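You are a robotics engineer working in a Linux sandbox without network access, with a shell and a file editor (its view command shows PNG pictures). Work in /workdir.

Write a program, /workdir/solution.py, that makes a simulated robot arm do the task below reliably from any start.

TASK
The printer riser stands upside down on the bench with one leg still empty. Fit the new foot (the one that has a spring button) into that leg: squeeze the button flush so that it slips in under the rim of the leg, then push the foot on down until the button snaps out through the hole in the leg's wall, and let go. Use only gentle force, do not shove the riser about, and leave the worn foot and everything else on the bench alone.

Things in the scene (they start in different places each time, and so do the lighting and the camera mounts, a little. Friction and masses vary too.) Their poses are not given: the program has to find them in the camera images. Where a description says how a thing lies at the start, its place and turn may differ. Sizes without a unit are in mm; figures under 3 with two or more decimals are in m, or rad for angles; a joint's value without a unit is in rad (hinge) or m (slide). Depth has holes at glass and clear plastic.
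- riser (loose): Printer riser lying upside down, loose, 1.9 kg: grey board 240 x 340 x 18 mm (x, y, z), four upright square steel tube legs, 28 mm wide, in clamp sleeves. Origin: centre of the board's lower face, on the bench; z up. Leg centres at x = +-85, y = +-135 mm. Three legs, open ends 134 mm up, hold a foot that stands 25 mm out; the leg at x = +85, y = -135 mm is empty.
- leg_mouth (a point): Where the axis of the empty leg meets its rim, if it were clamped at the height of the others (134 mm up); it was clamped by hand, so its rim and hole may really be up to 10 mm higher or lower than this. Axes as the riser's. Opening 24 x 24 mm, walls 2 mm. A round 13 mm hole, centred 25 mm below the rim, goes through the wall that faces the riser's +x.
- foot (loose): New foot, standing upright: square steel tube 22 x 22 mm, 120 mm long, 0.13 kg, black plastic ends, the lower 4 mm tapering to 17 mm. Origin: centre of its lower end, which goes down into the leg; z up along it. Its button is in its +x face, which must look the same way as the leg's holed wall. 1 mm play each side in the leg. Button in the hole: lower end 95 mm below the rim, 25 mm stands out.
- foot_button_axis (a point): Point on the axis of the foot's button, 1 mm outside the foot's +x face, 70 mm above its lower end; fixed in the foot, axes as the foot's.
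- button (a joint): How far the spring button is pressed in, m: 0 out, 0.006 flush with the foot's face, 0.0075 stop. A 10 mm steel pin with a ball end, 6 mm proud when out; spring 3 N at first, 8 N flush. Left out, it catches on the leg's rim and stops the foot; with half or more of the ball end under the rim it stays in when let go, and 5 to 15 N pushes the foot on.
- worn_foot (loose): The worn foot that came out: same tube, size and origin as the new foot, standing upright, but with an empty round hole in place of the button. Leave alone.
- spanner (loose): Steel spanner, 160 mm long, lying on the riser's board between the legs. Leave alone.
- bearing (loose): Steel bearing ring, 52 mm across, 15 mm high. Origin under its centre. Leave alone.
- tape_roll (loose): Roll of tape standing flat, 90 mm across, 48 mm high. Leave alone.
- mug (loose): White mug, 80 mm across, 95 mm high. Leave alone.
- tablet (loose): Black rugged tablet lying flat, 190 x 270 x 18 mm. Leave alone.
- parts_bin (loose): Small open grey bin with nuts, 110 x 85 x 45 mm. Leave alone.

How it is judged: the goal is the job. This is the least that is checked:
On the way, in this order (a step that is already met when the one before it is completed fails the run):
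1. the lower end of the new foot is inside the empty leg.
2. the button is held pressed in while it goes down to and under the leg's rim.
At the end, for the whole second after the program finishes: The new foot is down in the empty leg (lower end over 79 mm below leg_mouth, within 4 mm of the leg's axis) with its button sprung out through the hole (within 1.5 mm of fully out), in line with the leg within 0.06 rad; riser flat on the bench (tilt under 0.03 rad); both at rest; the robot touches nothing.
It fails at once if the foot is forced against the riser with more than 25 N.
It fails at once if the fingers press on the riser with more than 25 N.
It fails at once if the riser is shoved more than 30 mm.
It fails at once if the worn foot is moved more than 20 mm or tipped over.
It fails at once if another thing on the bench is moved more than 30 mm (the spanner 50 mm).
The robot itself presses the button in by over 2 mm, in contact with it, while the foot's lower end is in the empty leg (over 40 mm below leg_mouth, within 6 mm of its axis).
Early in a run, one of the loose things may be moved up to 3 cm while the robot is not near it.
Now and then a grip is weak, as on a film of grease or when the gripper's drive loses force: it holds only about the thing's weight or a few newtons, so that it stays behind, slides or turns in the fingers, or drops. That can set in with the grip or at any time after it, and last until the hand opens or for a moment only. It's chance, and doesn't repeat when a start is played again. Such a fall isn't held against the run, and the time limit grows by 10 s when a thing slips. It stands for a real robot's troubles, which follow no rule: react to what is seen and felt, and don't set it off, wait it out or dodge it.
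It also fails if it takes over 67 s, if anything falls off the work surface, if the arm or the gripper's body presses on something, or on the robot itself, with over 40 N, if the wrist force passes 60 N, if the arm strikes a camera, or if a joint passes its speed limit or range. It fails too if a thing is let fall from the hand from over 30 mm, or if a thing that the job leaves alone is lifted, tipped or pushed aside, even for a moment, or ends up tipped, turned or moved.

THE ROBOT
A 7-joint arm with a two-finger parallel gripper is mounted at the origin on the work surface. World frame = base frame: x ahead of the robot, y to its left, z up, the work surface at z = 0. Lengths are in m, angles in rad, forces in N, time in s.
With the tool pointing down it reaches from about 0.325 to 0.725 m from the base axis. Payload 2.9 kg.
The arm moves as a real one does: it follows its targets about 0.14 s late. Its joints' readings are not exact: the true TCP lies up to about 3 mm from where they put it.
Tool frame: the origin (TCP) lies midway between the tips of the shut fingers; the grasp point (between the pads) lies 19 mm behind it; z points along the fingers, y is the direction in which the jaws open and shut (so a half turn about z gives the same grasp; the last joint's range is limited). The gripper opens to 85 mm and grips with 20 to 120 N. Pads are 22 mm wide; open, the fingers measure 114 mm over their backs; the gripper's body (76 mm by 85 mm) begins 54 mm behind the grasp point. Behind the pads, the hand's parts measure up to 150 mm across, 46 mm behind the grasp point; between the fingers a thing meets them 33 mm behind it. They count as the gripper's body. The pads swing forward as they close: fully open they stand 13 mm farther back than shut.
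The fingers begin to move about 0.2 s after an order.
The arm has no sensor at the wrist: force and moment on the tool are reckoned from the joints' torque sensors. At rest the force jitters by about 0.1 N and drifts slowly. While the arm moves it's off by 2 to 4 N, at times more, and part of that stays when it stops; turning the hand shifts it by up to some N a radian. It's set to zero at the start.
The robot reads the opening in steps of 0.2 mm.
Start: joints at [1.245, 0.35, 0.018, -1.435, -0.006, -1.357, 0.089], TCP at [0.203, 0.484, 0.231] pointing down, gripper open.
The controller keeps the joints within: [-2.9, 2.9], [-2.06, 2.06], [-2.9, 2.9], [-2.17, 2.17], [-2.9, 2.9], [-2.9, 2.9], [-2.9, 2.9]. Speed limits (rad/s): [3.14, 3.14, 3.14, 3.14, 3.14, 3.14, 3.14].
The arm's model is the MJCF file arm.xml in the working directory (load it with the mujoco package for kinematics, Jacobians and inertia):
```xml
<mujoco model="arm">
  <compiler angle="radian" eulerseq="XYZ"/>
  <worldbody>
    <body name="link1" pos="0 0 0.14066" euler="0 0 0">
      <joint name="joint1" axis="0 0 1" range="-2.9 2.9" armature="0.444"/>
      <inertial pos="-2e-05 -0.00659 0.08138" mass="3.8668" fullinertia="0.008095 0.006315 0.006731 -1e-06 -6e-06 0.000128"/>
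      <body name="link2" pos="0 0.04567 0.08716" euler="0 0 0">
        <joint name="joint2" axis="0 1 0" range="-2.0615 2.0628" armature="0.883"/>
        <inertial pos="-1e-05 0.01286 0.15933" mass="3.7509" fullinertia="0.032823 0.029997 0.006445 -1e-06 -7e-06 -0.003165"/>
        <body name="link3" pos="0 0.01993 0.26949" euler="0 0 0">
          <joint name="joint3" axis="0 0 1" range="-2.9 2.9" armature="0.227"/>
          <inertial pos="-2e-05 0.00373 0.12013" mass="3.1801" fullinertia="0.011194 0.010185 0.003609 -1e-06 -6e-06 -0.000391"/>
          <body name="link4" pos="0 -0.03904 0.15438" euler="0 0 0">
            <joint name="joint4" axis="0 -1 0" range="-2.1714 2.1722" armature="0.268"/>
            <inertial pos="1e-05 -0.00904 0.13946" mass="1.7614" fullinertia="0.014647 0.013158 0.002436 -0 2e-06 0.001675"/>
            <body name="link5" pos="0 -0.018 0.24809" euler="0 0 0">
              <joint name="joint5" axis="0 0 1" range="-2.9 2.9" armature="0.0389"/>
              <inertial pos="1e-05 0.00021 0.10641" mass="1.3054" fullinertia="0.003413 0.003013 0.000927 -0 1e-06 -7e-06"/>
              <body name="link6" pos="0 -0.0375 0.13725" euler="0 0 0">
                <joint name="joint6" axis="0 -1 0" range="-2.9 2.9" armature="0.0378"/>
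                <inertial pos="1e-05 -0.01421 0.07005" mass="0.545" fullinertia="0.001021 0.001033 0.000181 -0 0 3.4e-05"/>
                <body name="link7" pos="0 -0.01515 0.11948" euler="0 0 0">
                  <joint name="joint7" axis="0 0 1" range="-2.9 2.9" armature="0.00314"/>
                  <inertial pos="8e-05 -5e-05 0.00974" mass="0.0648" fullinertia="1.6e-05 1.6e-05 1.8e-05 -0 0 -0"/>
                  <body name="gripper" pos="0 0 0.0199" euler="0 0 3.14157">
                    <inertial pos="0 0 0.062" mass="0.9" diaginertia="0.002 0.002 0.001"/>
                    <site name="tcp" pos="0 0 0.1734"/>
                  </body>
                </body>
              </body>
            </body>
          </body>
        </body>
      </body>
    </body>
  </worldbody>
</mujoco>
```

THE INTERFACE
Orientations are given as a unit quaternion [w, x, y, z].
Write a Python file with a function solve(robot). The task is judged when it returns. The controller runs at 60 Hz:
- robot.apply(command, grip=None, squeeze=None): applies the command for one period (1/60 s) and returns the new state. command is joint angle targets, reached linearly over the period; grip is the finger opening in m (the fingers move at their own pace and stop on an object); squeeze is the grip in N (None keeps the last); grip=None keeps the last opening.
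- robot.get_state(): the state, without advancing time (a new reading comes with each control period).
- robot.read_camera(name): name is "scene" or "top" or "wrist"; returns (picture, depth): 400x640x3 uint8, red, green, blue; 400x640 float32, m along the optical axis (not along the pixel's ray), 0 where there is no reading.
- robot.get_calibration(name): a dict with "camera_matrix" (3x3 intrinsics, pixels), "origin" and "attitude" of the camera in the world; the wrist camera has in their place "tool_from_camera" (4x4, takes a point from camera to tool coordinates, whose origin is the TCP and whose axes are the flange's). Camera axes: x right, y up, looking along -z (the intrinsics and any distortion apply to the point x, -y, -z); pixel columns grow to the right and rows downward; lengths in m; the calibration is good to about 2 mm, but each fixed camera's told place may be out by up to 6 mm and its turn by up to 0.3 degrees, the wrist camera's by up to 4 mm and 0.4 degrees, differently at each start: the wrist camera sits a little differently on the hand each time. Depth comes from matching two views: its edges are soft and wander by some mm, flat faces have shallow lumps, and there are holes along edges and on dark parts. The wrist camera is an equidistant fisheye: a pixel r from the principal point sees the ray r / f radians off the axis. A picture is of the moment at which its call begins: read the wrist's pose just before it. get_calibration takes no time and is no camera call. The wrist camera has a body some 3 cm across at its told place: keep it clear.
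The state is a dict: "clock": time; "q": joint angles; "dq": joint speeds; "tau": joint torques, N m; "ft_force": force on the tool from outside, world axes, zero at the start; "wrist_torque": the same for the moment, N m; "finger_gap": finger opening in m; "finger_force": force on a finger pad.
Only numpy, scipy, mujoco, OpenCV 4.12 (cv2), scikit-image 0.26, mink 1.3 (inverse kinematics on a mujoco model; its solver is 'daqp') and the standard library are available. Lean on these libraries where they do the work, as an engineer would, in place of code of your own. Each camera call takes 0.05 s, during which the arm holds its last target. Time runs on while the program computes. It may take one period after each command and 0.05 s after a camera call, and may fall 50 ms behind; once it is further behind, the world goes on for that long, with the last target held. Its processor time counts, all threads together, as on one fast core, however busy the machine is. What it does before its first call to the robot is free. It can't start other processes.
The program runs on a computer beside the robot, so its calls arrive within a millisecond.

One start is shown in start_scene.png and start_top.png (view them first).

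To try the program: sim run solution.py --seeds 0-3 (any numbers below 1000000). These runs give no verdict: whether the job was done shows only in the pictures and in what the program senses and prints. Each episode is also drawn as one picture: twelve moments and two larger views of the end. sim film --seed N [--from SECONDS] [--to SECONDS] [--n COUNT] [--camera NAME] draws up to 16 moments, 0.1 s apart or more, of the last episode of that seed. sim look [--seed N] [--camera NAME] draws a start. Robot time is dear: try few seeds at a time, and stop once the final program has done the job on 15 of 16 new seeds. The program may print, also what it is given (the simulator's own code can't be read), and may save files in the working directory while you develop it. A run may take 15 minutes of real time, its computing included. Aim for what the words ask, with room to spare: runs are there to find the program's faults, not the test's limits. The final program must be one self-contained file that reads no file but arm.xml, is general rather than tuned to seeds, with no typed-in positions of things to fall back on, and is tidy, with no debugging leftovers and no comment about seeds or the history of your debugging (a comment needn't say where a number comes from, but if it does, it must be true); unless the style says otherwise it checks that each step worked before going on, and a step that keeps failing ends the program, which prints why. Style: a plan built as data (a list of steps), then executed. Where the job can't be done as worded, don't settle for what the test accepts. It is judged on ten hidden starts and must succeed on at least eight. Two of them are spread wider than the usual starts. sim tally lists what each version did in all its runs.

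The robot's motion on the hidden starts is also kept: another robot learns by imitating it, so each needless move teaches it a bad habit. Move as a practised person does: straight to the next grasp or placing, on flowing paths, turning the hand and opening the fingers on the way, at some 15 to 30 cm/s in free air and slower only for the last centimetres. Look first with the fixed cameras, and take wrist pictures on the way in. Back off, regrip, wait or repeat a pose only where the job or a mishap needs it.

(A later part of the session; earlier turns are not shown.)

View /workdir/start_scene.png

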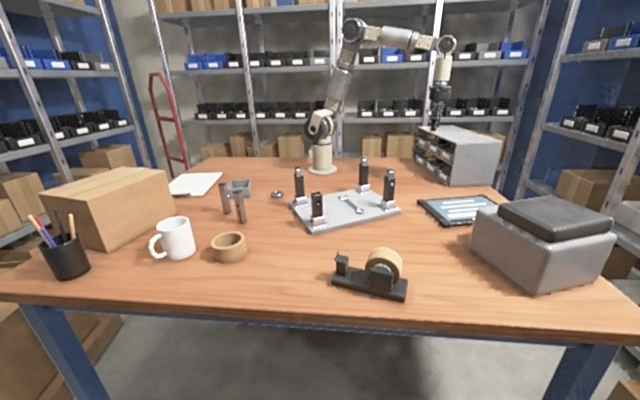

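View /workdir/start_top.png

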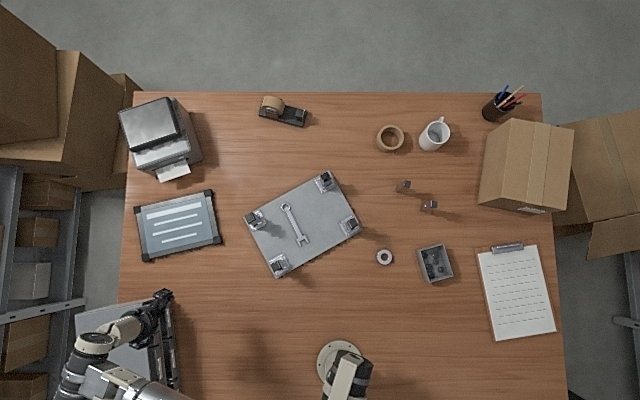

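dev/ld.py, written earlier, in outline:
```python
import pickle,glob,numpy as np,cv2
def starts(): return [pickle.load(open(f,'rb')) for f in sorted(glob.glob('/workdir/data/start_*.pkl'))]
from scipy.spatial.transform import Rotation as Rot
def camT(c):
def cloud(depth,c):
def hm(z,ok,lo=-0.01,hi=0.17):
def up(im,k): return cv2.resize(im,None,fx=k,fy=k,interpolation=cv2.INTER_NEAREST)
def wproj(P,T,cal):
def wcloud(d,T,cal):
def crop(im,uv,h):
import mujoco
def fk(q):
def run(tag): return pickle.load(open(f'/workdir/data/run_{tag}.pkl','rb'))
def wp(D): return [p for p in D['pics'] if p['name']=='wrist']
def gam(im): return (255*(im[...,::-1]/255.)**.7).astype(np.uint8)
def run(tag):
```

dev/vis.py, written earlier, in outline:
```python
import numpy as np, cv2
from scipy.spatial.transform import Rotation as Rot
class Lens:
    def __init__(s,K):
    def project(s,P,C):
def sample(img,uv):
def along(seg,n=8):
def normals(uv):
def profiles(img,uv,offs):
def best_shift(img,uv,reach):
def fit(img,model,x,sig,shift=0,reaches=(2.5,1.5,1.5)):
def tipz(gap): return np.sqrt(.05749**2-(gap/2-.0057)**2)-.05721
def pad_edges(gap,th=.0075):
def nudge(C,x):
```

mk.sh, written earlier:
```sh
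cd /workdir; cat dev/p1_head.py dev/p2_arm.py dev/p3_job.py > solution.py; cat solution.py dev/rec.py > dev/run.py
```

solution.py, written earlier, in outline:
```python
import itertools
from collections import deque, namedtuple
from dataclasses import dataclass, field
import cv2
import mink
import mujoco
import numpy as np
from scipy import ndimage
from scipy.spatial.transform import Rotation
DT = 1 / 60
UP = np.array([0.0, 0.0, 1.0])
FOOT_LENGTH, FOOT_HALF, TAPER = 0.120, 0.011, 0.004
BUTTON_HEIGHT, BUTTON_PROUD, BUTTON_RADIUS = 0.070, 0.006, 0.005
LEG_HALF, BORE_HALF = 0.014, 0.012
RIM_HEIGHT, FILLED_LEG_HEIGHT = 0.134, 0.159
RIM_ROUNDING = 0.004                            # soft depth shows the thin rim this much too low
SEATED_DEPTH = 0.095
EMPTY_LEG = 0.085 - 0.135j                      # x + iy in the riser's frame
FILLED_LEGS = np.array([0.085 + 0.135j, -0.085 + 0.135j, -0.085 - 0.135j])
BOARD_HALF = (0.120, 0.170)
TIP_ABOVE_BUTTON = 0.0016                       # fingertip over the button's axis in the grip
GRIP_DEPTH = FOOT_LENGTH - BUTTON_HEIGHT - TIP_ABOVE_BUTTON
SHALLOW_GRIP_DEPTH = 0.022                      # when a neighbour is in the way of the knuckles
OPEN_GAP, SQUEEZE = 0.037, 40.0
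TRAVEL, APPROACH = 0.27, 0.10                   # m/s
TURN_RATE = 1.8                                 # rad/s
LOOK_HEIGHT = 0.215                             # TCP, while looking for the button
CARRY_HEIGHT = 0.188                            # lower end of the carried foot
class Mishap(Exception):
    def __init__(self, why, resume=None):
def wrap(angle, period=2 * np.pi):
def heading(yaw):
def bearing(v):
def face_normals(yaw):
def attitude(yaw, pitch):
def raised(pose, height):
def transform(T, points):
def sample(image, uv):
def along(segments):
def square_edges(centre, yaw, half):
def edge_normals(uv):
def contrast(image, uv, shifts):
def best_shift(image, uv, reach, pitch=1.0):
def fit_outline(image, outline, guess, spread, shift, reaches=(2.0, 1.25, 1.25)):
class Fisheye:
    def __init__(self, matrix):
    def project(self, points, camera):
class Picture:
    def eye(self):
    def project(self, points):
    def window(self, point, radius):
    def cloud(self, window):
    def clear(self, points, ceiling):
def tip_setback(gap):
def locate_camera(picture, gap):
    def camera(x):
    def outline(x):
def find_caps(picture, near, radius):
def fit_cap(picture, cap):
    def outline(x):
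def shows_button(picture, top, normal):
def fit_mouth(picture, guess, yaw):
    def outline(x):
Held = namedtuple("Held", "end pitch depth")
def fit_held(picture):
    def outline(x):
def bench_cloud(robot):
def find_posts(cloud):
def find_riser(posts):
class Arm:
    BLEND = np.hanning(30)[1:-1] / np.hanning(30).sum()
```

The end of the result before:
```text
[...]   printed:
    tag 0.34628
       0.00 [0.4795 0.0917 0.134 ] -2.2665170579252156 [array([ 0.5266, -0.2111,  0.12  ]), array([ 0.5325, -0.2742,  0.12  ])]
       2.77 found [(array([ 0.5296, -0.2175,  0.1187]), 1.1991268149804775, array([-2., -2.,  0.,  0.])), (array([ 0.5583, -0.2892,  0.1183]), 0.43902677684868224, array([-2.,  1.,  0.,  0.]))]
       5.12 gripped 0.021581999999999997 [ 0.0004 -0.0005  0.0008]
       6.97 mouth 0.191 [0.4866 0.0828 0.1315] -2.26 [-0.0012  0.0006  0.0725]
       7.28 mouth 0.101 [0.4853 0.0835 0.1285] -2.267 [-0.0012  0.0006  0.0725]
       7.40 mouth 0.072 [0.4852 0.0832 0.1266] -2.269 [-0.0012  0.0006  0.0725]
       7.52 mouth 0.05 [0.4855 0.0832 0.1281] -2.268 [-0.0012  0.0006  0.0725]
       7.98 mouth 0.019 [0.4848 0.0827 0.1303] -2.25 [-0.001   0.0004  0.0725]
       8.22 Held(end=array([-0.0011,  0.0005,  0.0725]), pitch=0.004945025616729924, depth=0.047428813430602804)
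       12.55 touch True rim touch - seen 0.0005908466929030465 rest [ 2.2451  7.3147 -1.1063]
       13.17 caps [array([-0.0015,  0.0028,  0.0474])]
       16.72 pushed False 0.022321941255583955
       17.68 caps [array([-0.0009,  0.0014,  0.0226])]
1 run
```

```bash
cd /workdir/dev; cat > t11.py <<'E'
import sys; sys.path.insert(0,'..')
from ld import *
from vis import draw
import solution as S
D=run('0.34628'); L=S.Fisheye(D['cal']['camera_matrix']); J=D['job']; r=[]; print(J)
for p in wp(D)[-2:]:
    pw=S.Picture(p['rgb'],p['d'],L,fk(p['st']['q'])@D['mount']); N=S.face_normals(J['leg_yaw']); c=np.r_[J['mouth'][:2],J['rim']]
    cap=S.find_caps(pw,c+[0,0,.023],.01); print([(k-c)*1e3 for k in cap])
    t=np.linspace(0,6.28,24)[:,None]
    pts=[c+.014*N[0]+.0065*(np.cos(t)*N[1]+np.sin(t)*S.UP)-[0,0,.025],S.square_edges(c,J['leg_yaw'],.014).reshape(-1,3)]
    m=pw.project(c-[0,0,.008]).round(); box=(m[0]-45,m[1]-45,m[0]+45,m[1]+45)
    r.append(np.hstack([draw(p['rgb'],np.zeros((0,2)),box,9),draw(p['rgb'],pw.project(np.vstack(pts)),box,9)]))
    W=(pw.cloud(np.s_[:,:]).reshape(-1,3)-c); a=W@N[0]; b=W@N[1]; k=(abs(b)<.002)&(abs(a-.014)<.008)
    print([(z,round(np.nanmedian(a[k&(abs(W[:,2]*1e3-z)<.6)])*1e3,1)) for z in range(-36,8,1) if (k&(abs(W[:,2]*1e3-z)<.6)).any()])
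cv2.imwrite('../pics/a.png',np.vstack(r))
E
python t11.py
```

View /workdir/pics/a.png

```text
{'mouth': array([0.48501587, 0.08289642, 0.12937965]), 'leg_yaw': np.float64(-2.2570523306023005), 'end': np.float64(2.445871922459474), 'rim': np.float64(0.1299704932626026)}
[array([ 0.3780271 , -0.20564025, 22.57311917])]
[(-32, np.float64(15.5)), (-31, np.float64(15.5)), (-28, np.float64(15.5)), (-27, np.float64(15.2)), (-26, np.float64(15.5)), (-24, np.float64(14.6)), (-22, np.float64(15.0)), (-21, np.float64(15.0)), (-20, np.float64(15.0)), (-19, np.float64(14.4)), (-18, np.float64(14.4)), (-15, np.float64(14.2)), (-14, np.float64(14.5)), (-13, np.float64(14.5)), (-12, np.float64(14.0)), (-10, np.float64(11.1)), (-9, np.float64(11.2)), (-8, np.float64(12.9)), (-7, np.float64(12.6)), (-6, np.float64(13.5)), (-5, np.float64(10.8)), (-4, np.float64(12.5)), (-3, np.float64(12.5)), (-2, np.float64(13.1)), (-1, np.float64(13.1)), (0, np.float64(13.1)), (1, np.float64(10.5)), (2, np.float64(10.5)), (3, np.float64(10.5)), (4, np.float64(10.6)), (5, np.float64(10.6))]
[array([-0.07759406, -0.71891945, 22.4459393 ])]
[(-36, np.float64(14.2)), (-35, np.float64(13.7)), (-34, np.float64(14.1)), (-33, np.float64(14.6)), (-32, np.float64(14.7)), (-31, np.float64(14.4)), (-30, np.float64(14.8)), (-29, np.float64(15.3)), (-28, np.float64(15.5)), (-27, np.float64(15.3)), (-26, np.float64(15.6)), (-25, np.float64(15.3)), (-24, np.float64(14.7)), (-23, np.float64(14.4)), (-22, np.float64(14.3)), (-21, np.float64(14.0)), (-20, np.float64(14.4)), (-19, np.float64(14.1)), (-18, np.float64(13.7)), (-17, np.float64(14.5)), (-16, np.float64(14.2)), (-15, np.float64(14.1)), (-14, np.float64(14.4)), (-13, np.float64(14.3)), (-12, np.float64(14.1)), (-11, np.float64(13.8)), (-10, np.float64(14.0)), (-9, np.float64(13.9)), (-8, np.float64(14.0)), (-7, np.float64(13.9)), (-6, np.float64(13.8)), (-5, np.float64(14.2)), (-4, np.float64(14.1)), (-3, np.float64(13.7)), (-2, np.float64(10.9)), (-1, np.float64(12.4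)), (0, np.float64(12.3)), (1, np.float64(9.8)), (2, np.float64(10.1)), (3, np.float64(10.0)), (4, np.float64(10.0)), (5, np.float64(10.0)), (6, np.float64(9.6)), (7, np.float64(9.7))]
```

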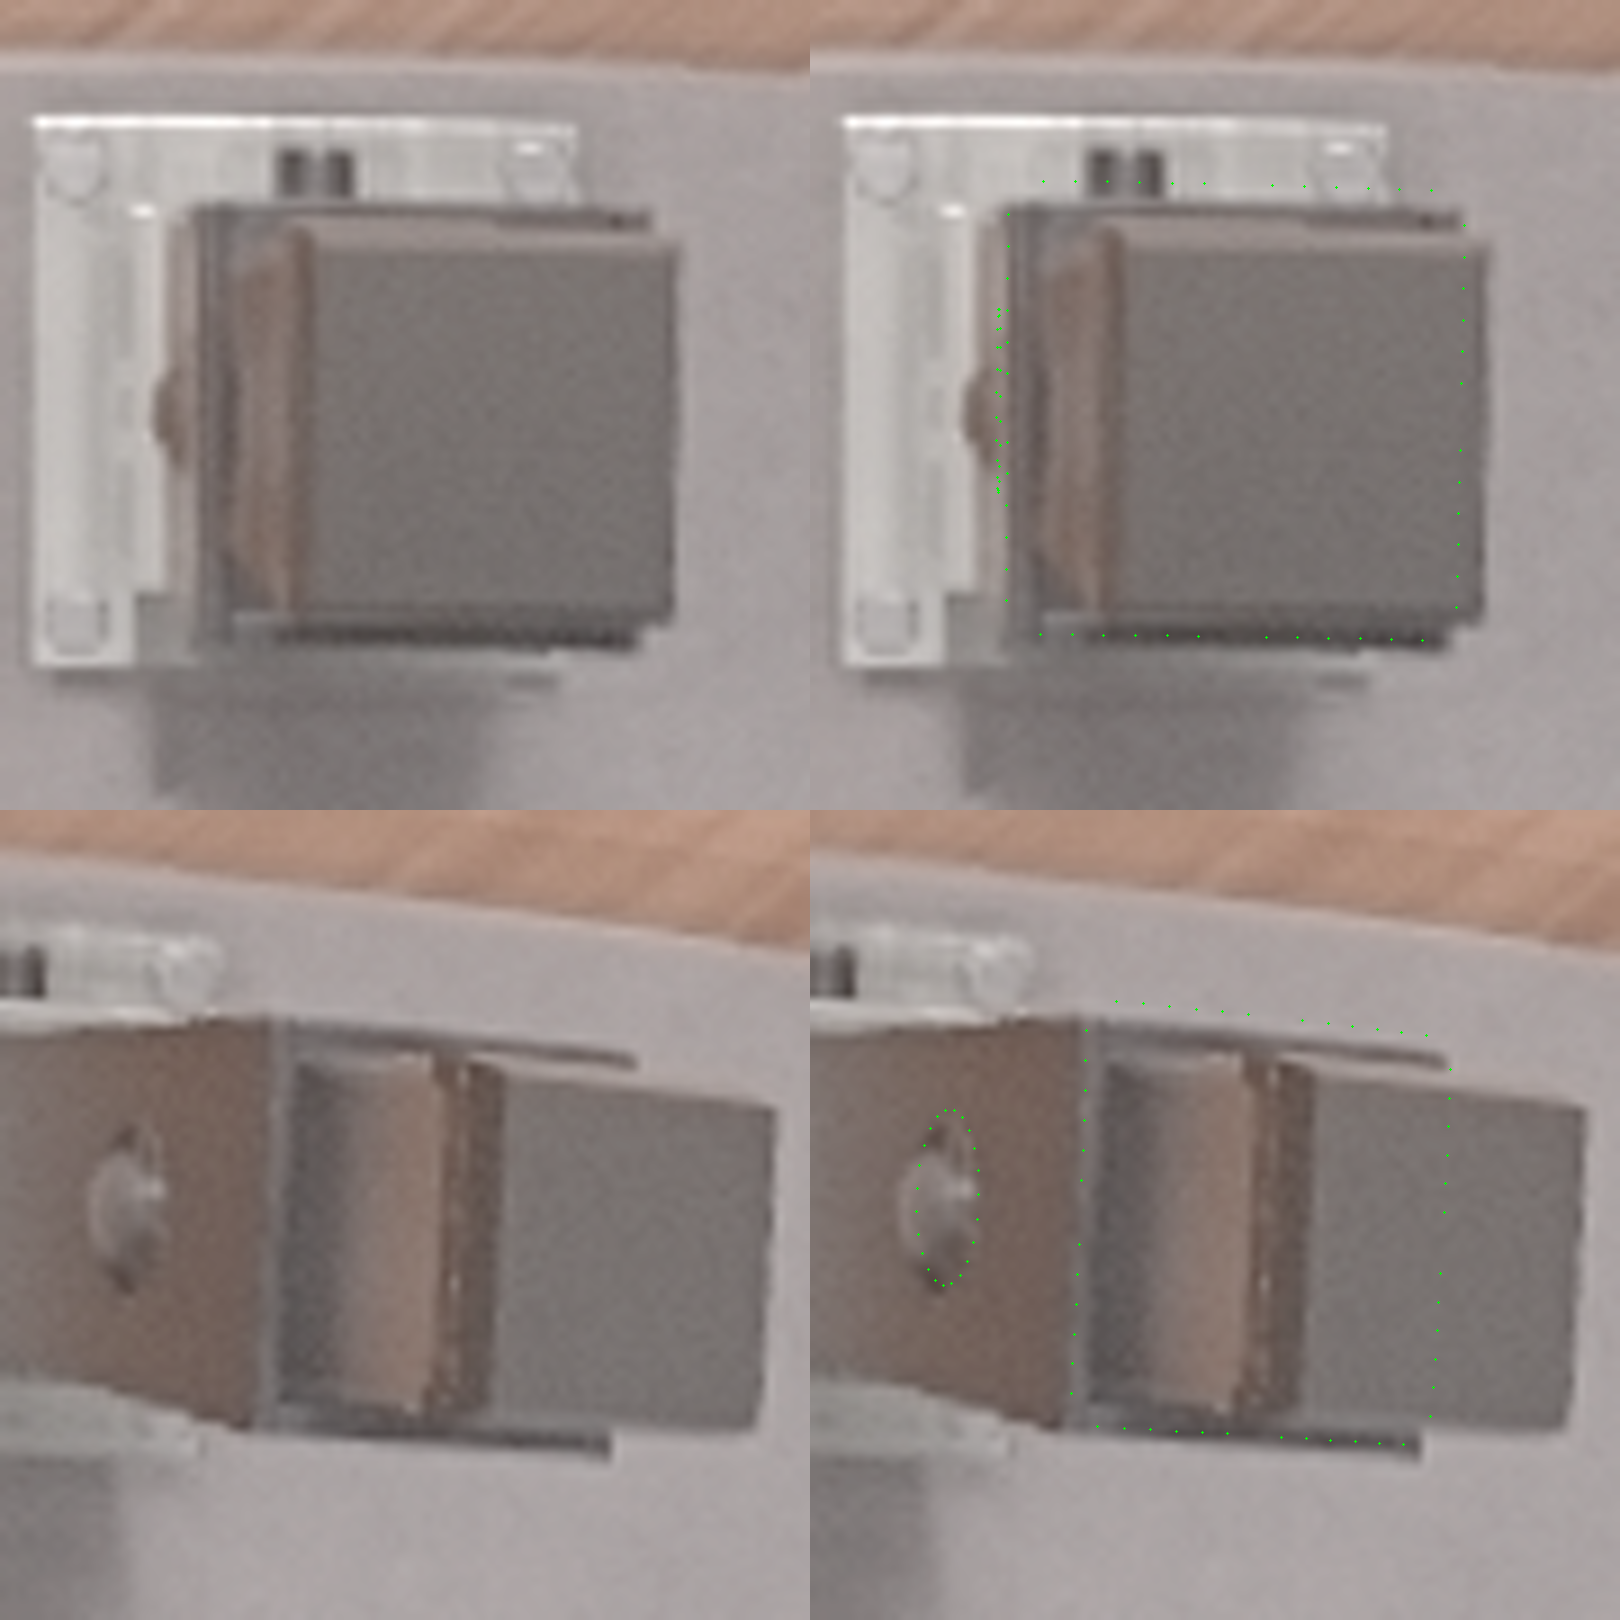

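```bash
cd /workdir; sh dev/mk.sh; sim run dev/run.py --seeds 4-15 | grep -v -e drawn -e ' mouth '
```

```text
seed 4: ran (15.63 s)
  peaks (forces smoothed over 0.04 s; joint_speed as a share of its limit): {'wrist_N': 17.2, 'joint_speed': 0.45}
  printed:
    tag 0.34734
       0.00 [0.454  0.3277 0.134 ] -3.1094872220914773 [array([ 0.5153, -0.1636,  0.12  ]), array([ 0.4489, -0.2031,  0.12  ])]
       2.07 found [(array([ 0.5215, -0.1642,  0.1169]), 0.5378889016694517, array([-1., -1.,  0.,  0.])), (array([ 0.4502, -0.2035,  0.1171]), 0.8624258106692166, array([-1.,  1.,  0.,  0.]))]
       4.72 gripped 0.021581999999999997 [ 0.0006 -0.0005  0.0006]
       5.93 SLIP? Held(end=array([-0.0009, -0.    ,  0.0761]), pitch=0.005609102672463689, depth=0.043932884384589616) 42.87440836429596 0.021581999999999997 [ 0.4652 -0.1767  0.2344]
       8.22 Held(end=array([-0.0007, -0.0001,  0.0762]), pitch=0.005999501255702547, depth=0.04384514383894288)
       11.28 touch True rim touch - seen 0.011771881850403232 rest [ 2.5378 -1.0133 -1.4072]
       11.90 caps [array([0.0035, 0.0012, 0.0443])]
       13.47 pushed True 0.04358658426644341
       14.28 caps []
seed 5: ran (20.37 s, 0.21 s of it while the program computed)
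  peaks (forces smoothed over 0.04 s; joint_speed as a share of its limit): {'wrist_N': 11.47, 'joint_speed': 0.48}
  printed:
    tag 0.35624
       0.00 [ 0.5686 -0.0844  0.134 ] -0.09432191057863626 [array([ 0.5844, -0.2231,  0.12  ]), array([ 0.5238, -0.4273,  0.12  ])]
       4.46 another view [(array([ 0.5913, -0.2202,  0.1186]), 1.2857369760015243, array([-3., -4., -2., -1.])), (array([ 0.5294, -0.4284,  0.1183]), 1.4866643488966769, array([-4., -1.,  0., -2.]))]
       5.26 found [(array([ 0.5917, -0.2199,  0.1187]), 1.2919224090722536, array([-3., -4., -4., -2.])), (array([ 0.5039, -0.4174,  0.1186]), 1.472823939064209, array([-4., -1.,  1., -4.]))]
       7.28 gripped 0.021581999999999997 [ 0.0002 -0.0002  0.0007]
       9.91 Held(end=array([-0.0014, -0.0002,  0.0715]), pitch=-0.003441248566439127, depth=0.048434681509360804)
       13.84 touch True rim touch - seen 0.0034955645249254846 rest [-0.1021 -0.6166 -1.195 ]
       14.46 caps [array([-0.0009,  0.0017,  0.0488])]
       18.06 pushed False 0.022339636739523994
       19.02 caps [array([-0.0005,  0.0014,  0.0218])]
seed 6: ran (19.31 s, 0.26 s of it while the program computed)
  peaks (forces smoothed over 0.04 s; joint_speed as a share of its limit): {'wrist_N': 12.31, 'joint_speed': 0.53}
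  printed:
    tag 0.38340
       0.00 [0.514  0.0338 0.134 ] -0.3337978647331819 [array([ 0.5491, -0.2652,  0.12  ]), array([ 0.5127, -0.1819,  0.12  ])]
       2.62 found [(array([ 0.5474, -0.2599,  0.1168]), 1.3693426631616372, array([-1.,  1.,  0.,  0.])), (array([ 0.5155, -0.1785,  0.1177]), 1.0273188916392717, array([-2., -2.,  0.,  0.]))]
       5.33 gripped 0.021581999999999997 [ 0.0006 -0.0003  0.0007]
       8.47 Held(end=array([-0.0011, -0.0008,  0.0722]), pitch=-0.0035696710171481735, depth=0.04779620389081285)
       12.81 touch True rim touch - seen 0.0008128983291071645 rest [-0.6726  0.3539 -1.7383]
       13.43 caps [array([-0.0004,  0.0024,  0.048 ])]
       16.99 pushed False 0.022268948582493953
       17.96 caps [array([0.0003, 0.0017, 0.0222])]
seed 7: ran (18.77 s, 0.15 s of it while the program computed)
  peaks (forces smoothed over 0.04 s; joint_speed as a share of its limit): {'wrist_N': 12.15, 'joint_speed': 0.58}
  printed:
    tag 0.34308
       0.00 [ 0.482  -0.0739  0.134 ] -1.121522898100244 [array([ 0.5331, -0.2013,  0.12  ]), array([ 0.5041, -0.2504,  0.12  ])]
       3.70 found [(array([ 0.5374, -0.2048,  0.119 ]), 0.6373479739842907, array([-2., -4., -2., -2.])), (array([ 0.4947, -0.2607,  0.1191]), 0.42216369426348754, array([-5., -4.,  0.,  1.]))]
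       5.87 gripped 0.021581999999999997 [0.0001 0.0001 0.0006]
       7.87 Held(end=array([-0.0016, -0.0008,  0.0719]), pitch=-0.0046703828983591196, depth=0.04817111947720122)
       12.25 touch True rim touch - seen 0.0005121846681200581 rest [ 0.4261 -2.3629 -1.192 ]
       12.87 caps [array([0.0015, 0.0027, 0.0484])]
       16.45 pushed False 0.022277213308238092
       17.42 caps [array([0.0001, 0.0013, 0.0223])]
seed 8: ran (20.55 s)
  peaks (forces smoothed over 0.04 s; joint_speed as a share of its limit): {'wrist_N': 11.81, 'joint_speed': 0.6}
  printed:
    tag 0.37824
       0.00 [0.3908 0.1549 0.134 ] -2.080969436554747 [array([ 0.4983, -0.3998,  0.12  ]), array([ 0.4843, -0.2236,  0.12  ])]
       3.82 found [(array([ 0.5113, -0.398 ,  0.1192]), 0.6735843415446652, array([-4., -4.,  0.,  1.])), (array([ 0.482 , -0.2216,  0.1195]), 0.9234901586287568, array([-3., -3., -1., -2.]))]
       6.23 gripped 0.021581999999999997 [-0.0004  0.0005  0.0007]
       9.82 Held(end=array([-0.0018, -0.0005,  0.0723]), pitch=-0.0025707724473290894, depth=0.04769937393734193)
       14.05 touch True rim touch - seen 0.001401355841734564 rest [-0.5962  9.8592 -1.8346]
       14.67 caps [array([0.0024, 0.0005, 0.0476])]
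       18.23 pushed False 0.022388545155989176
       19.20 caps [array([ 0.0022, -0.0001,  0.0225])]
seed 9: ran (19.07 s)
  peaks (forces smoothed over 0.04 s; joint_speed as a share of its limit): {'wrist_N': 8.46, 'joint_speed': 0.57}
  printed:
    tag 0.35665
       0.00 [0.6403 0.2551 0.134 ] 1.4527825775755072 [array([ 0.6111, -0.2321,  0.12  ]), array([ 0.5172, -0.3199,  0.12  ])]
       2.20 found [(array([ 0.6224, -0.226 ,  0.1183]), 0.37688153450814416, array([ 0., -1.,  1.,  0.])), (array([ 0.5172, -0.3199,  0.12  ]), None, array([0., 0., 0., 0.]))]
       5.22 gripped 0.021779999999999997 [ 0.0002 -0.0009  0.0008]
       8.25 Held(end=array([0.0003, 0.0004, 0.0723]), pitch=0.0051063179090080546, depth=0.047677119375943454)
       12.55 touch True rim touch - seen 0.0011465720971479965 rest [-3.2264 -2.4597 -2.4262]
       13.17 caps []
       16.75 pushed False 0.02242170699636334
       17.72 caps [array([ 0.0005, -0.0021,  0.0223])]
seed 10: ran (19.08 s)
  peaks (forces smoothed over 0.04 s; joint_speed as a share of its limit): {'wrist_N': 11.18, 'joint_speed': 0.45}
  printed:
    tag 0.38309
       0.00 [0.4045 0.2271 0.134 ] -2.6500173154853863 [array([ 0.5792, -0.2914,  0.12  ]), array([ 0.5241, -0.2103,  0.12  ])]
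       2.22 found [(array([ 0.5792, -0.2914,  0.12  ]), None, array([0., 0., 0., 0.])), (array([ 0.5234, -0.2102,  0.1168]), 0.5509505442162838, array([ 1., -1.,  0.,  0.]))]
       4.85 gripped 0.021581999999999997 [-0.0006 -0.0001  0.0008]
       8.35 Held(end=array([-0.0011,  0.0007,  0.0722]), pitch=-0.0016001934904728919, depth=0.04783694129973709)
       12.58 touch True rim touch - seen 0.0011816448416958614 rest [-0.3079 -2.4468 -1.2024]
       13.20 caps [array([-0.0002,  0.0024,  0.0482])]
       16.77 pushed False 0.022271798911134066
       17.73 caps [array([-0.0006,  0.0013,  0.0221])]
seed 11: ran (20.1 s)
  peaks (forces smoothed over 0.04 s; joint_speed as a share of its limit): {'wrist_N': 9.74, 'joint_speed': 0.67}
  printed:
    tag 0.35325
       0.00 [0.3995 0.3105 0.134 ] -3.081580591626422 [array([ 0.5781, -0.1716,  0.12  ]), array([ 0.4912, -0.3695,  0.12  ])]
       3.28 found [(array([ 0.578 , -0.1535,  0.118 ]), 0.9482869049338316, array([-2., -4., -2.,  1.])), (array([ 0.4973, -0.3741,  0.1189]), -0.10209442165958879, array([-1., -3.,  0.,  0.]))]
       5.88 gripped 0.021581999999999997 [-0.0007  0.0002  0.0006]
       9.27 Held(end=array([-0.0025, -0.0003,  0.0717]), pitch=0.0024027464179017174, depth=0.0482049338722092)
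       13.58 touch True rim touch - seen 0.0009149610342672199 rest [-0.8285  4.2167 -0.3176]
       14.20 caps [array([ 0.0022, -0.0014,  0.0477])]
       17.78 pushed False 0.022293372704127956
       18.75 caps [array([-0.0001, -0.0028,  0.0218])]
seed 12: ran (22.22 s)
  peaks (forces smoothed over 0.04 s; joint_speed as a share of its limit): {'wrist_N': 7.94, 'joint_speed': 0.35}
  printed:
    tag 0.36587
       0.00 [0.5676 0.3456 0.134 ] 2.323627684422878 [array([ 0.5619, -0.315 ,  0.12  ]), array([ 0.5411, -0.19  ,  0.12  ])]
       3.78 another view [(array([ 0.5655, -0.3223,  0.12  ]), 1.3329677640903863, array([-2., -2.,  0., -1.])), (array([ 0.5281, -0.1803,  0.1204]), 0.7698033499879706, array([ 0., -1., -1., -2.]))]
       4.58 another view [(array([ 0.5642, -0.3228,  0.12  ]), 1.325452187700885, array([-2., -2., -2., -3.])), (array([ 0.5281, -0.1803,  0.1204]), 0.7698033499879706, array([ 0., -1., -1., -2.]))]
       5.92 found [(array([ 0.565 , -0.3203,  0.119 ]), 1.3320254519353492, array([-4., -3., -4., -3.])), (array([ 0.5281, -0.1787,  0.1197]), 0.7790498587037068, array([ 1., -1., -5., -6.]))]
       7.97 gripped 0.021581999999999997 [-0.0004 -0.0007  0.0006]
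       11.23 Held(end=array([-0.0018,  0.0005,  0.0726]), pitch=-0.003936471757423993, depth=0.047331213921865394)
       15.73 touch True rim touch - seen 0.00033201876968089183 rest [-1.9056  1.1645 -0.3759]
       16.35 caps [array([0.008 , 0.0007, 0.0466])]
       19.90 pushed False 0.02242899835613782
       20.87 caps [array([ 0.0027, -0.    ,  0.0225])]
seed 13: ran (15.3 s)
  peaks (forces smoothed over 0.04 s; joint_speed as a share of its limit): {'wrist_N': 16.04, 'joint_speed': 0.26}
  printed:
    tag 0.38057
       0.00 [0.6734 0.1435 0.134 ] 0.8127684273841296 [array([ 0.5306, -0.3399,  0.12  ]), array([ 0.4159, -0.1655,  0.12  ])]
       1.92 found [(array([ 0.5306, -0.3399,  0.12  ]), None, array([0., 0., 0., 0.])), (array([ 0.4067, -0.1983,  0.1185]), 0.8667911893877763, array([ 1., -1.,  0.,  0.]))]
       4.67 gripped 0.021581999999999997 [-0.0003 -0.0003  0.0006]
       5.25 SLIP? Held(end=array([0.0026, 0.0003, 0.0753]), pitch=0.03644074059558732, depth=0.0446805766582363) 21.00781112909317 0.021779999999999997 [ 0.406  -0.1974  0.1113]
       5.57 SLIP? Held(end=array([0.0026, 0.0003, 0.0753]), pitch=0.036144177064448, depth=0.04466077813368706) 21.00815087556839 0.021779999999999997 [ 0.408  -0.1979  0.1748]
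       5.88 SLIP? Held(end=array([0.0025, 0.0003, 0.0754]), pitch=0.03497192992534834, depth=0.04458833699551702) 21.013646721839905 0.021779999999999997 [ 0.4259 -0.171   0.2367]
       6.20 SLIP? Held(end=array([0.0025, 0.0004, 0.0753]), pitch=0.034104361646801744, depth=0.04464251639935365) 21.848874986171722 0.021779999999999997 [ 0.4697 -0.1058  0.261 ]
       6.52 SLIP? Held(end=array([ 0.0026, -0.0001,  0.0753]), pitch=0.035228387372950386, depth=0.044613357580347915) 21.85925602912903 0.021779999999999997 [ 0.5186 -0.0358  0.2619]
       6.83 SLIP? Held(end=array([0.0024, 0.0002, 0.0754]), pitch=0.035332317993691444, depth=0.04456138107704047) 21.869248151779175 0.021779999999999997 [0.5677 0.0338 0.2623]
       7.15 SLIP? Held(end=array([0.0025, 0.0002, 0.0755]), pitch=0.039080836017362154, depth=0.04446561298491086) 21.93332612514496 0.021779999999999997 [0.6161 0.1034 0.2602]
       7.27 SLIP? Held(end=array([0.0026, 0.0002, 0.0756]), pitch=0.03865315623096351, depth=0.04439261865824196) 21.94207012653351 0.021779999999999997 [0.6316 0.1287 0.2565]
       7.38 SLIP? Held(end=array([0.0027, 0.0002, 0.0756]), pitch=0.04160741807405514, depth=0.04434517775526042) 21.959448158740997 0.021779999999999997 [0.6422 0.1515 0.2541]
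       7.50 SLIP? Held(end=array([0.0026, 0.0002, 0.0756]), pitch=0.039538468793530665, depth=0.04434811004335558) 21.956453025341034 0.021779999999999997 [0.6479 0.1614 0.2535]
       7.62 SLIP? Held(end=array([0.0026, 0.0002, 0.0755]), pitch=0.03840890623429609, depth=0.044418399638001635) 21.956301033496857 0.021779999999999997 [0.6504 0.1632 0.2547]
       7.62 Held(end=array([0.0026, 0.0002, 0.0756]), pitch=0.03840890623429609, depth=0.044418399638001635)
       10.93 touch True rim touch - seen 0.00823927181481568 rest [ 6.2188  3.0906 -0.2072]
       11.55 caps [array([-0.0007, -0.0017,  0.0452])]
       13.13 pushed True 0.04425986576304125
       13.95 caps []
seed 14: ran (19.32 s)
  peaks (forces smoothed over 0.04 s; joint_speed as a share of its limit): {'wrist_N': 9.94, 'joint_speed': 0.28}
  printed:
    tag 0.37744
       0.00 [0.4838 0.2781 0.134 ] -2.8163739582832275 [array([ 0.5728, -0.2669,  0.12  ]), array([ 0.4951, -0.3527,  0.12  ])]
       2.52 found [(array([ 0.5937, -0.2736,  0.1166]), 1.0930481094074533, array([ 1., -2.,  0.,  0.])), (array([ 0.4939, -0.357 ,  0.1161]), 1.2634930345520512, array([-1., -1.,  0.,  0.]))]
       5.27 gripped 0.021581999999999997 [ 0.0002 -0.0003  0.0008]
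       8.65 Held(end=array([-0.0007,  0.0005,  0.0717]), pitch=0.0006139554616734753, depth=0.048259806332767045)
       12.80 touch True rim touch - seen 0.0019194342523597696 rest [ 0.3059  0.5182 -1.9616]
       13.42 caps [array([0.0018, 0.0017, 0.0481])]
       17.00 pushed False 0.02230789541354944
       17.97 caps [array([-0.0001,  0.0002,  0.022 ])]
seed 15: ran (20.12 s)
  peaks (forces smoothed over 0.04 s; joint_speed as a share of its limit): {'wrist_N': 9.98, 'joint_speed': 0.28}
  printed:
    tag 0.35370
       0.00 [0.3484 0.3355 0.134 ] -3.010810280649053 [array([ 0.5841, -0.3516,  0.12  ]), array([ 0.5163, -0.3412,  0.12  ])]
       2.92 found [(array([ 0.5832, -0.3578,  0.1165]), -0.181981476489538, array([ 0., -2., -2.,  0.])), (array([ 0.5177, -0.3443,  0.1174]), 0.027917353044965593, array([0., 1., 0., 0.]))]
       5.22 gripped 0.021581999999999997 [0.0007 0.     0.0008]
       9.23 Held(end=array([-0.0023,  0.0005,  0.0723]), pitch=-0.006211209394656994, depth=0.04764097381840361)
       13.62 touch True rim touch - seen 0.0005858583990395461 rest [-2.6938  0.1389  0.1797]
       14.23 caps [array([0.0078, 0.0048, 0.0478])]
       17.80 pushed False 0.022322657386176115
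       18.77 caps [array([0.0009, 0.0005, 0.0225])]
12 run
```

```bash
cd /workdir/dev; python -c "
from ld import *
for f in sorted(glob.glob('../data/run_*.pkl')):
    t=f[12:-4]; L=run(t)['log']; k=[i for i,l in enumerate(L) if l['grip']==0][0]
    c=np.array([l['clock'] for l in L]); 
    print(t,[(round(l['finger_gap']*1e3,1),round(l['finger_force'],1)) for l in L[k+13:k+22]],[(round(c[i],2),round(c[i+1]-c[i],2)) for i in np.flatnonzero(np.diff(c)>.07)], round(c[0],2))
for t in ('0.34734','0.38057'):
    L=run(t)['log']; print([(round(l['clock'],2),round(l['finger_gap']*1e3,1),round(l['finger_force'],1)) for l in L if 4.6<l['clock']<6.1][::2])
"
```

```text
0.34308 [(33.5, 0.0), (31.1, 0.0), (28.7, 0.8), (26.1, 3.8), (23.8, 5.0), (21.6, 33.3), (21.6, 43.2), (21.6, 43.7), (21.6, 43.5)] [] 0.22
0.34628 [(33.5, 0.0), (31.1, 0.0), (28.7, 0.4), (26.1, 3.6), (23.8, 4.6), (21.6, 35.6), (21.6, 48.6), (21.6, 48.5), (21.6, 47.2)] [] 0.07
0.34734 [(33.5, 0.0), (31.1, 0.0), (28.7, 0.7), (26.1, 3.5), (23.8, 4.8), (21.6, 33.4), (21.6, 43.4), (21.6, 43.6), (21.6, 43.2)] [] 0.07
0.35325 [(33.5, 0.0), (31.1, 0.0), (28.7, 0.7), (26.1, 4.2), (23.8, 5.2), (21.6, 33.2), (21.6, 43.1), (21.6, 43.8), (21.6, 43.6)] [] 0.07
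0.35370 [(33.5, 0.0), (31.1, 0.0), (28.7, 0.7), (26.1, 3.7), (23.8, 5.0), (21.6, 32.7), (21.6, 43.9), (21.6, 43.8), (21.6, 43.4)] [] 0.07
0.35624 [(33.5, 0.0), (31.1, 0.0), (28.7, 0.7), (26.1, 3.8), (23.8, 5.3), (21.6, 32.9), (21.6, 44.7), (21.6, 44.5), (21.6, 44.0)] [] 0.28
0.35665 [(33.5, 0.0), (31.1, 0.0), (28.7, 0.6), (26.1, 3.5), (23.8, 5.1), (21.8, 41.1), (21.8, 44.2), (21.8, 43.9), (21.8, 43.9)] [] 0.07
0.35771 [(33.5, 0.0), (31.1, 0.0), (28.7, 0.9), (26.1, 3.6), (23.8, 5.1), (21.6, 32.9), (21.6, 43.9), (21.6, 43.8), (21.6, 43.8)] [] 0.07
0.36379 [(33.5, 0.0), (31.1, 0.0), (28.7, 0.9), (26.1, 3.9), (23.8, 4.8), (21.6, 33.9), (21.6, 42.3), (21.6, 43.3), (21.6, 43.0)] [] 0.07
0.36587 [(33.5, 0.0), (31.1, 0.0), (28.7, 0.4), (26.1, 4.1), (23.8, 4.8), (21.6, 33.6), (21.6, 44.3), (21.6, 44.6), (21.6, 44.6)] [] 0.07
0.37074 [(33.5, 0.0), (31.1, 0.0), (28.7, 0.7), (26.1, 3.7), (23.8, 5.0), (21.6, 33.1), (21.6, 44.0), (21.6, 43.8), (21.6, 43.5)] [] 0.07
0.37744 [(33.5, 0.0), (31.1, 0.0), (28.7, 0.9), (26.1, 4.1), (23.8, 4.9), (21.6, 32.9), (21.6, 43.7), (21.6, 43.9), (21.6, 43.4)] [] 0.07
0.37824 [(33.5, 0.0), (31.1, 0.0), (28.7, 0.6), (26.1, 3.7), (23.8, 4.7), (21.6, 33.6), (21.6, 42.2), (21.6, 43.8), (21.6, 42.6)] [] 0.07
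0.38057 [(33.5, 0.0), (31.1, 0.0), (28.7, 0.4), (26.1, 3.8), (23.8, 5.0), (21.6, 33.6), (21.6, 44.0), (21.6, 44.4), (21.6, 44.4)] [] 0.07
0.38309 [(33.5, 0.0), (31.1, 0.0), (28.7, 0.7), (26.1, 4.0), (23.8, 4.9), (21.6, 33.4), (21.6, 44.1), (21.6, 44.0), (21.6, 44.0)] [] 0.07
0.38340 [(33.5, 0.0), (31.1, 0.0), (28.7, 0.5), (26.1, 4.0), (23.8, 4.9), (21.6, 33.6), (21.6, 44.4), (21.6, 44.0), (21.6, 43.9)] [] 0.32
[(4.62, 35.6, 0.0), (4.65, 31.1, 0.0), (4.68, 26.1, 3.5), (4.72, 21.6, 33.4), (4.75, 21.6, 43.6), (4.78, 21.6, 43.3), (4.82, 21.6, 43.4), (4.85, 21.6, 43.5), (4.88, 21.6, 43.4), (4.92, 21.6, 43.4), (4.95, 21.6, 43.4), (4.98, 21.6, 43.2), (5.07, 21.6, 42.4), (5.1, 21.6, 42.4), (5.13, 21.6, 42.4), (5.17, 21.6, 42.4), (5.2, 21.6, 42.4), (5.23, 21.6, 42.4), (5.27, 21.6, 42.4), (5.3, 21.6, 42.4), (5.38, 21.6, 42.4), (5.42, 21.6, 42.4), (5.45, 21.6, 42.4), (5.48, 21.6, 42.4), (5.52, 21.6, 42.4), (5.55, 21.6, 42.4), (5.58, 21.6, 42.4), (5.62, 21.6, 42.4), (5.7, 21.6, 42.4), (5.73, 21.6, 42.4), (5.77, 21.6, 42.4), (5.8, 21.6, 42.4), (5.83, 21.6, 43.2), (5.87, 21.6, 42.9), (5.9, 21.6, 42.9), (5.93, 21.6, 42.9), (6.02, 21.6, 42.9), (6.05, 21.6, 37.1), (6.08, 21.6, 33.8)]
[(4.62, 28.7, 0.4), (4.65, 23.8, 5.0), (4.68, 21.6, 44.0), (4.72, 21.6, 44.4), (4.75, 21.6, 44.2), (4.78, 21.6, 44.3), (4.82, 21.6, 44.5), (4.85, 21.6, 44.4), (4.88, 21.6, 44.5), (4.92, 21.6, 44.2), (5.0, 21.8, 24.7), (5.03, 21.8, 21.0), (5.07, 21.8, 21.0), (5.1, 21.8, 21.0), (5.13, 21.8, 21.0), (5.17, 21.8, 21.0), (5.2, 21.8, 21.0), (5.23, 21.8, 21.0), (5.32, 21.8, 21.0), (5.35, 21.8, 21.0), (5.38, 21.8, 21.0), (5.42, 21.8, 21.0), (5.45, 21.8, 21.0), (5.48, 21.8, 21.0), (5.52, 21.8, 21.0), (5.55, 21.8, 21.0), (5.63, 21.8, 21.0), (5.67, 21.8, 21.0), (5.7, 21.8, 21.0), (5.73, 21.8, 21.0), (5.77, 21.8, 21.0), (5.8, 21.8, 21.0), (5.83, 21.8, 21.0), (5.87, 21.8, 21.0), (5.95, 21.8, 21.0), (5.98, 21.8, 21.0), (6.02, 21.8, 21.9), (6.05, 21.8, 21.8), (6.08, 21.8, 21.8)]
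```

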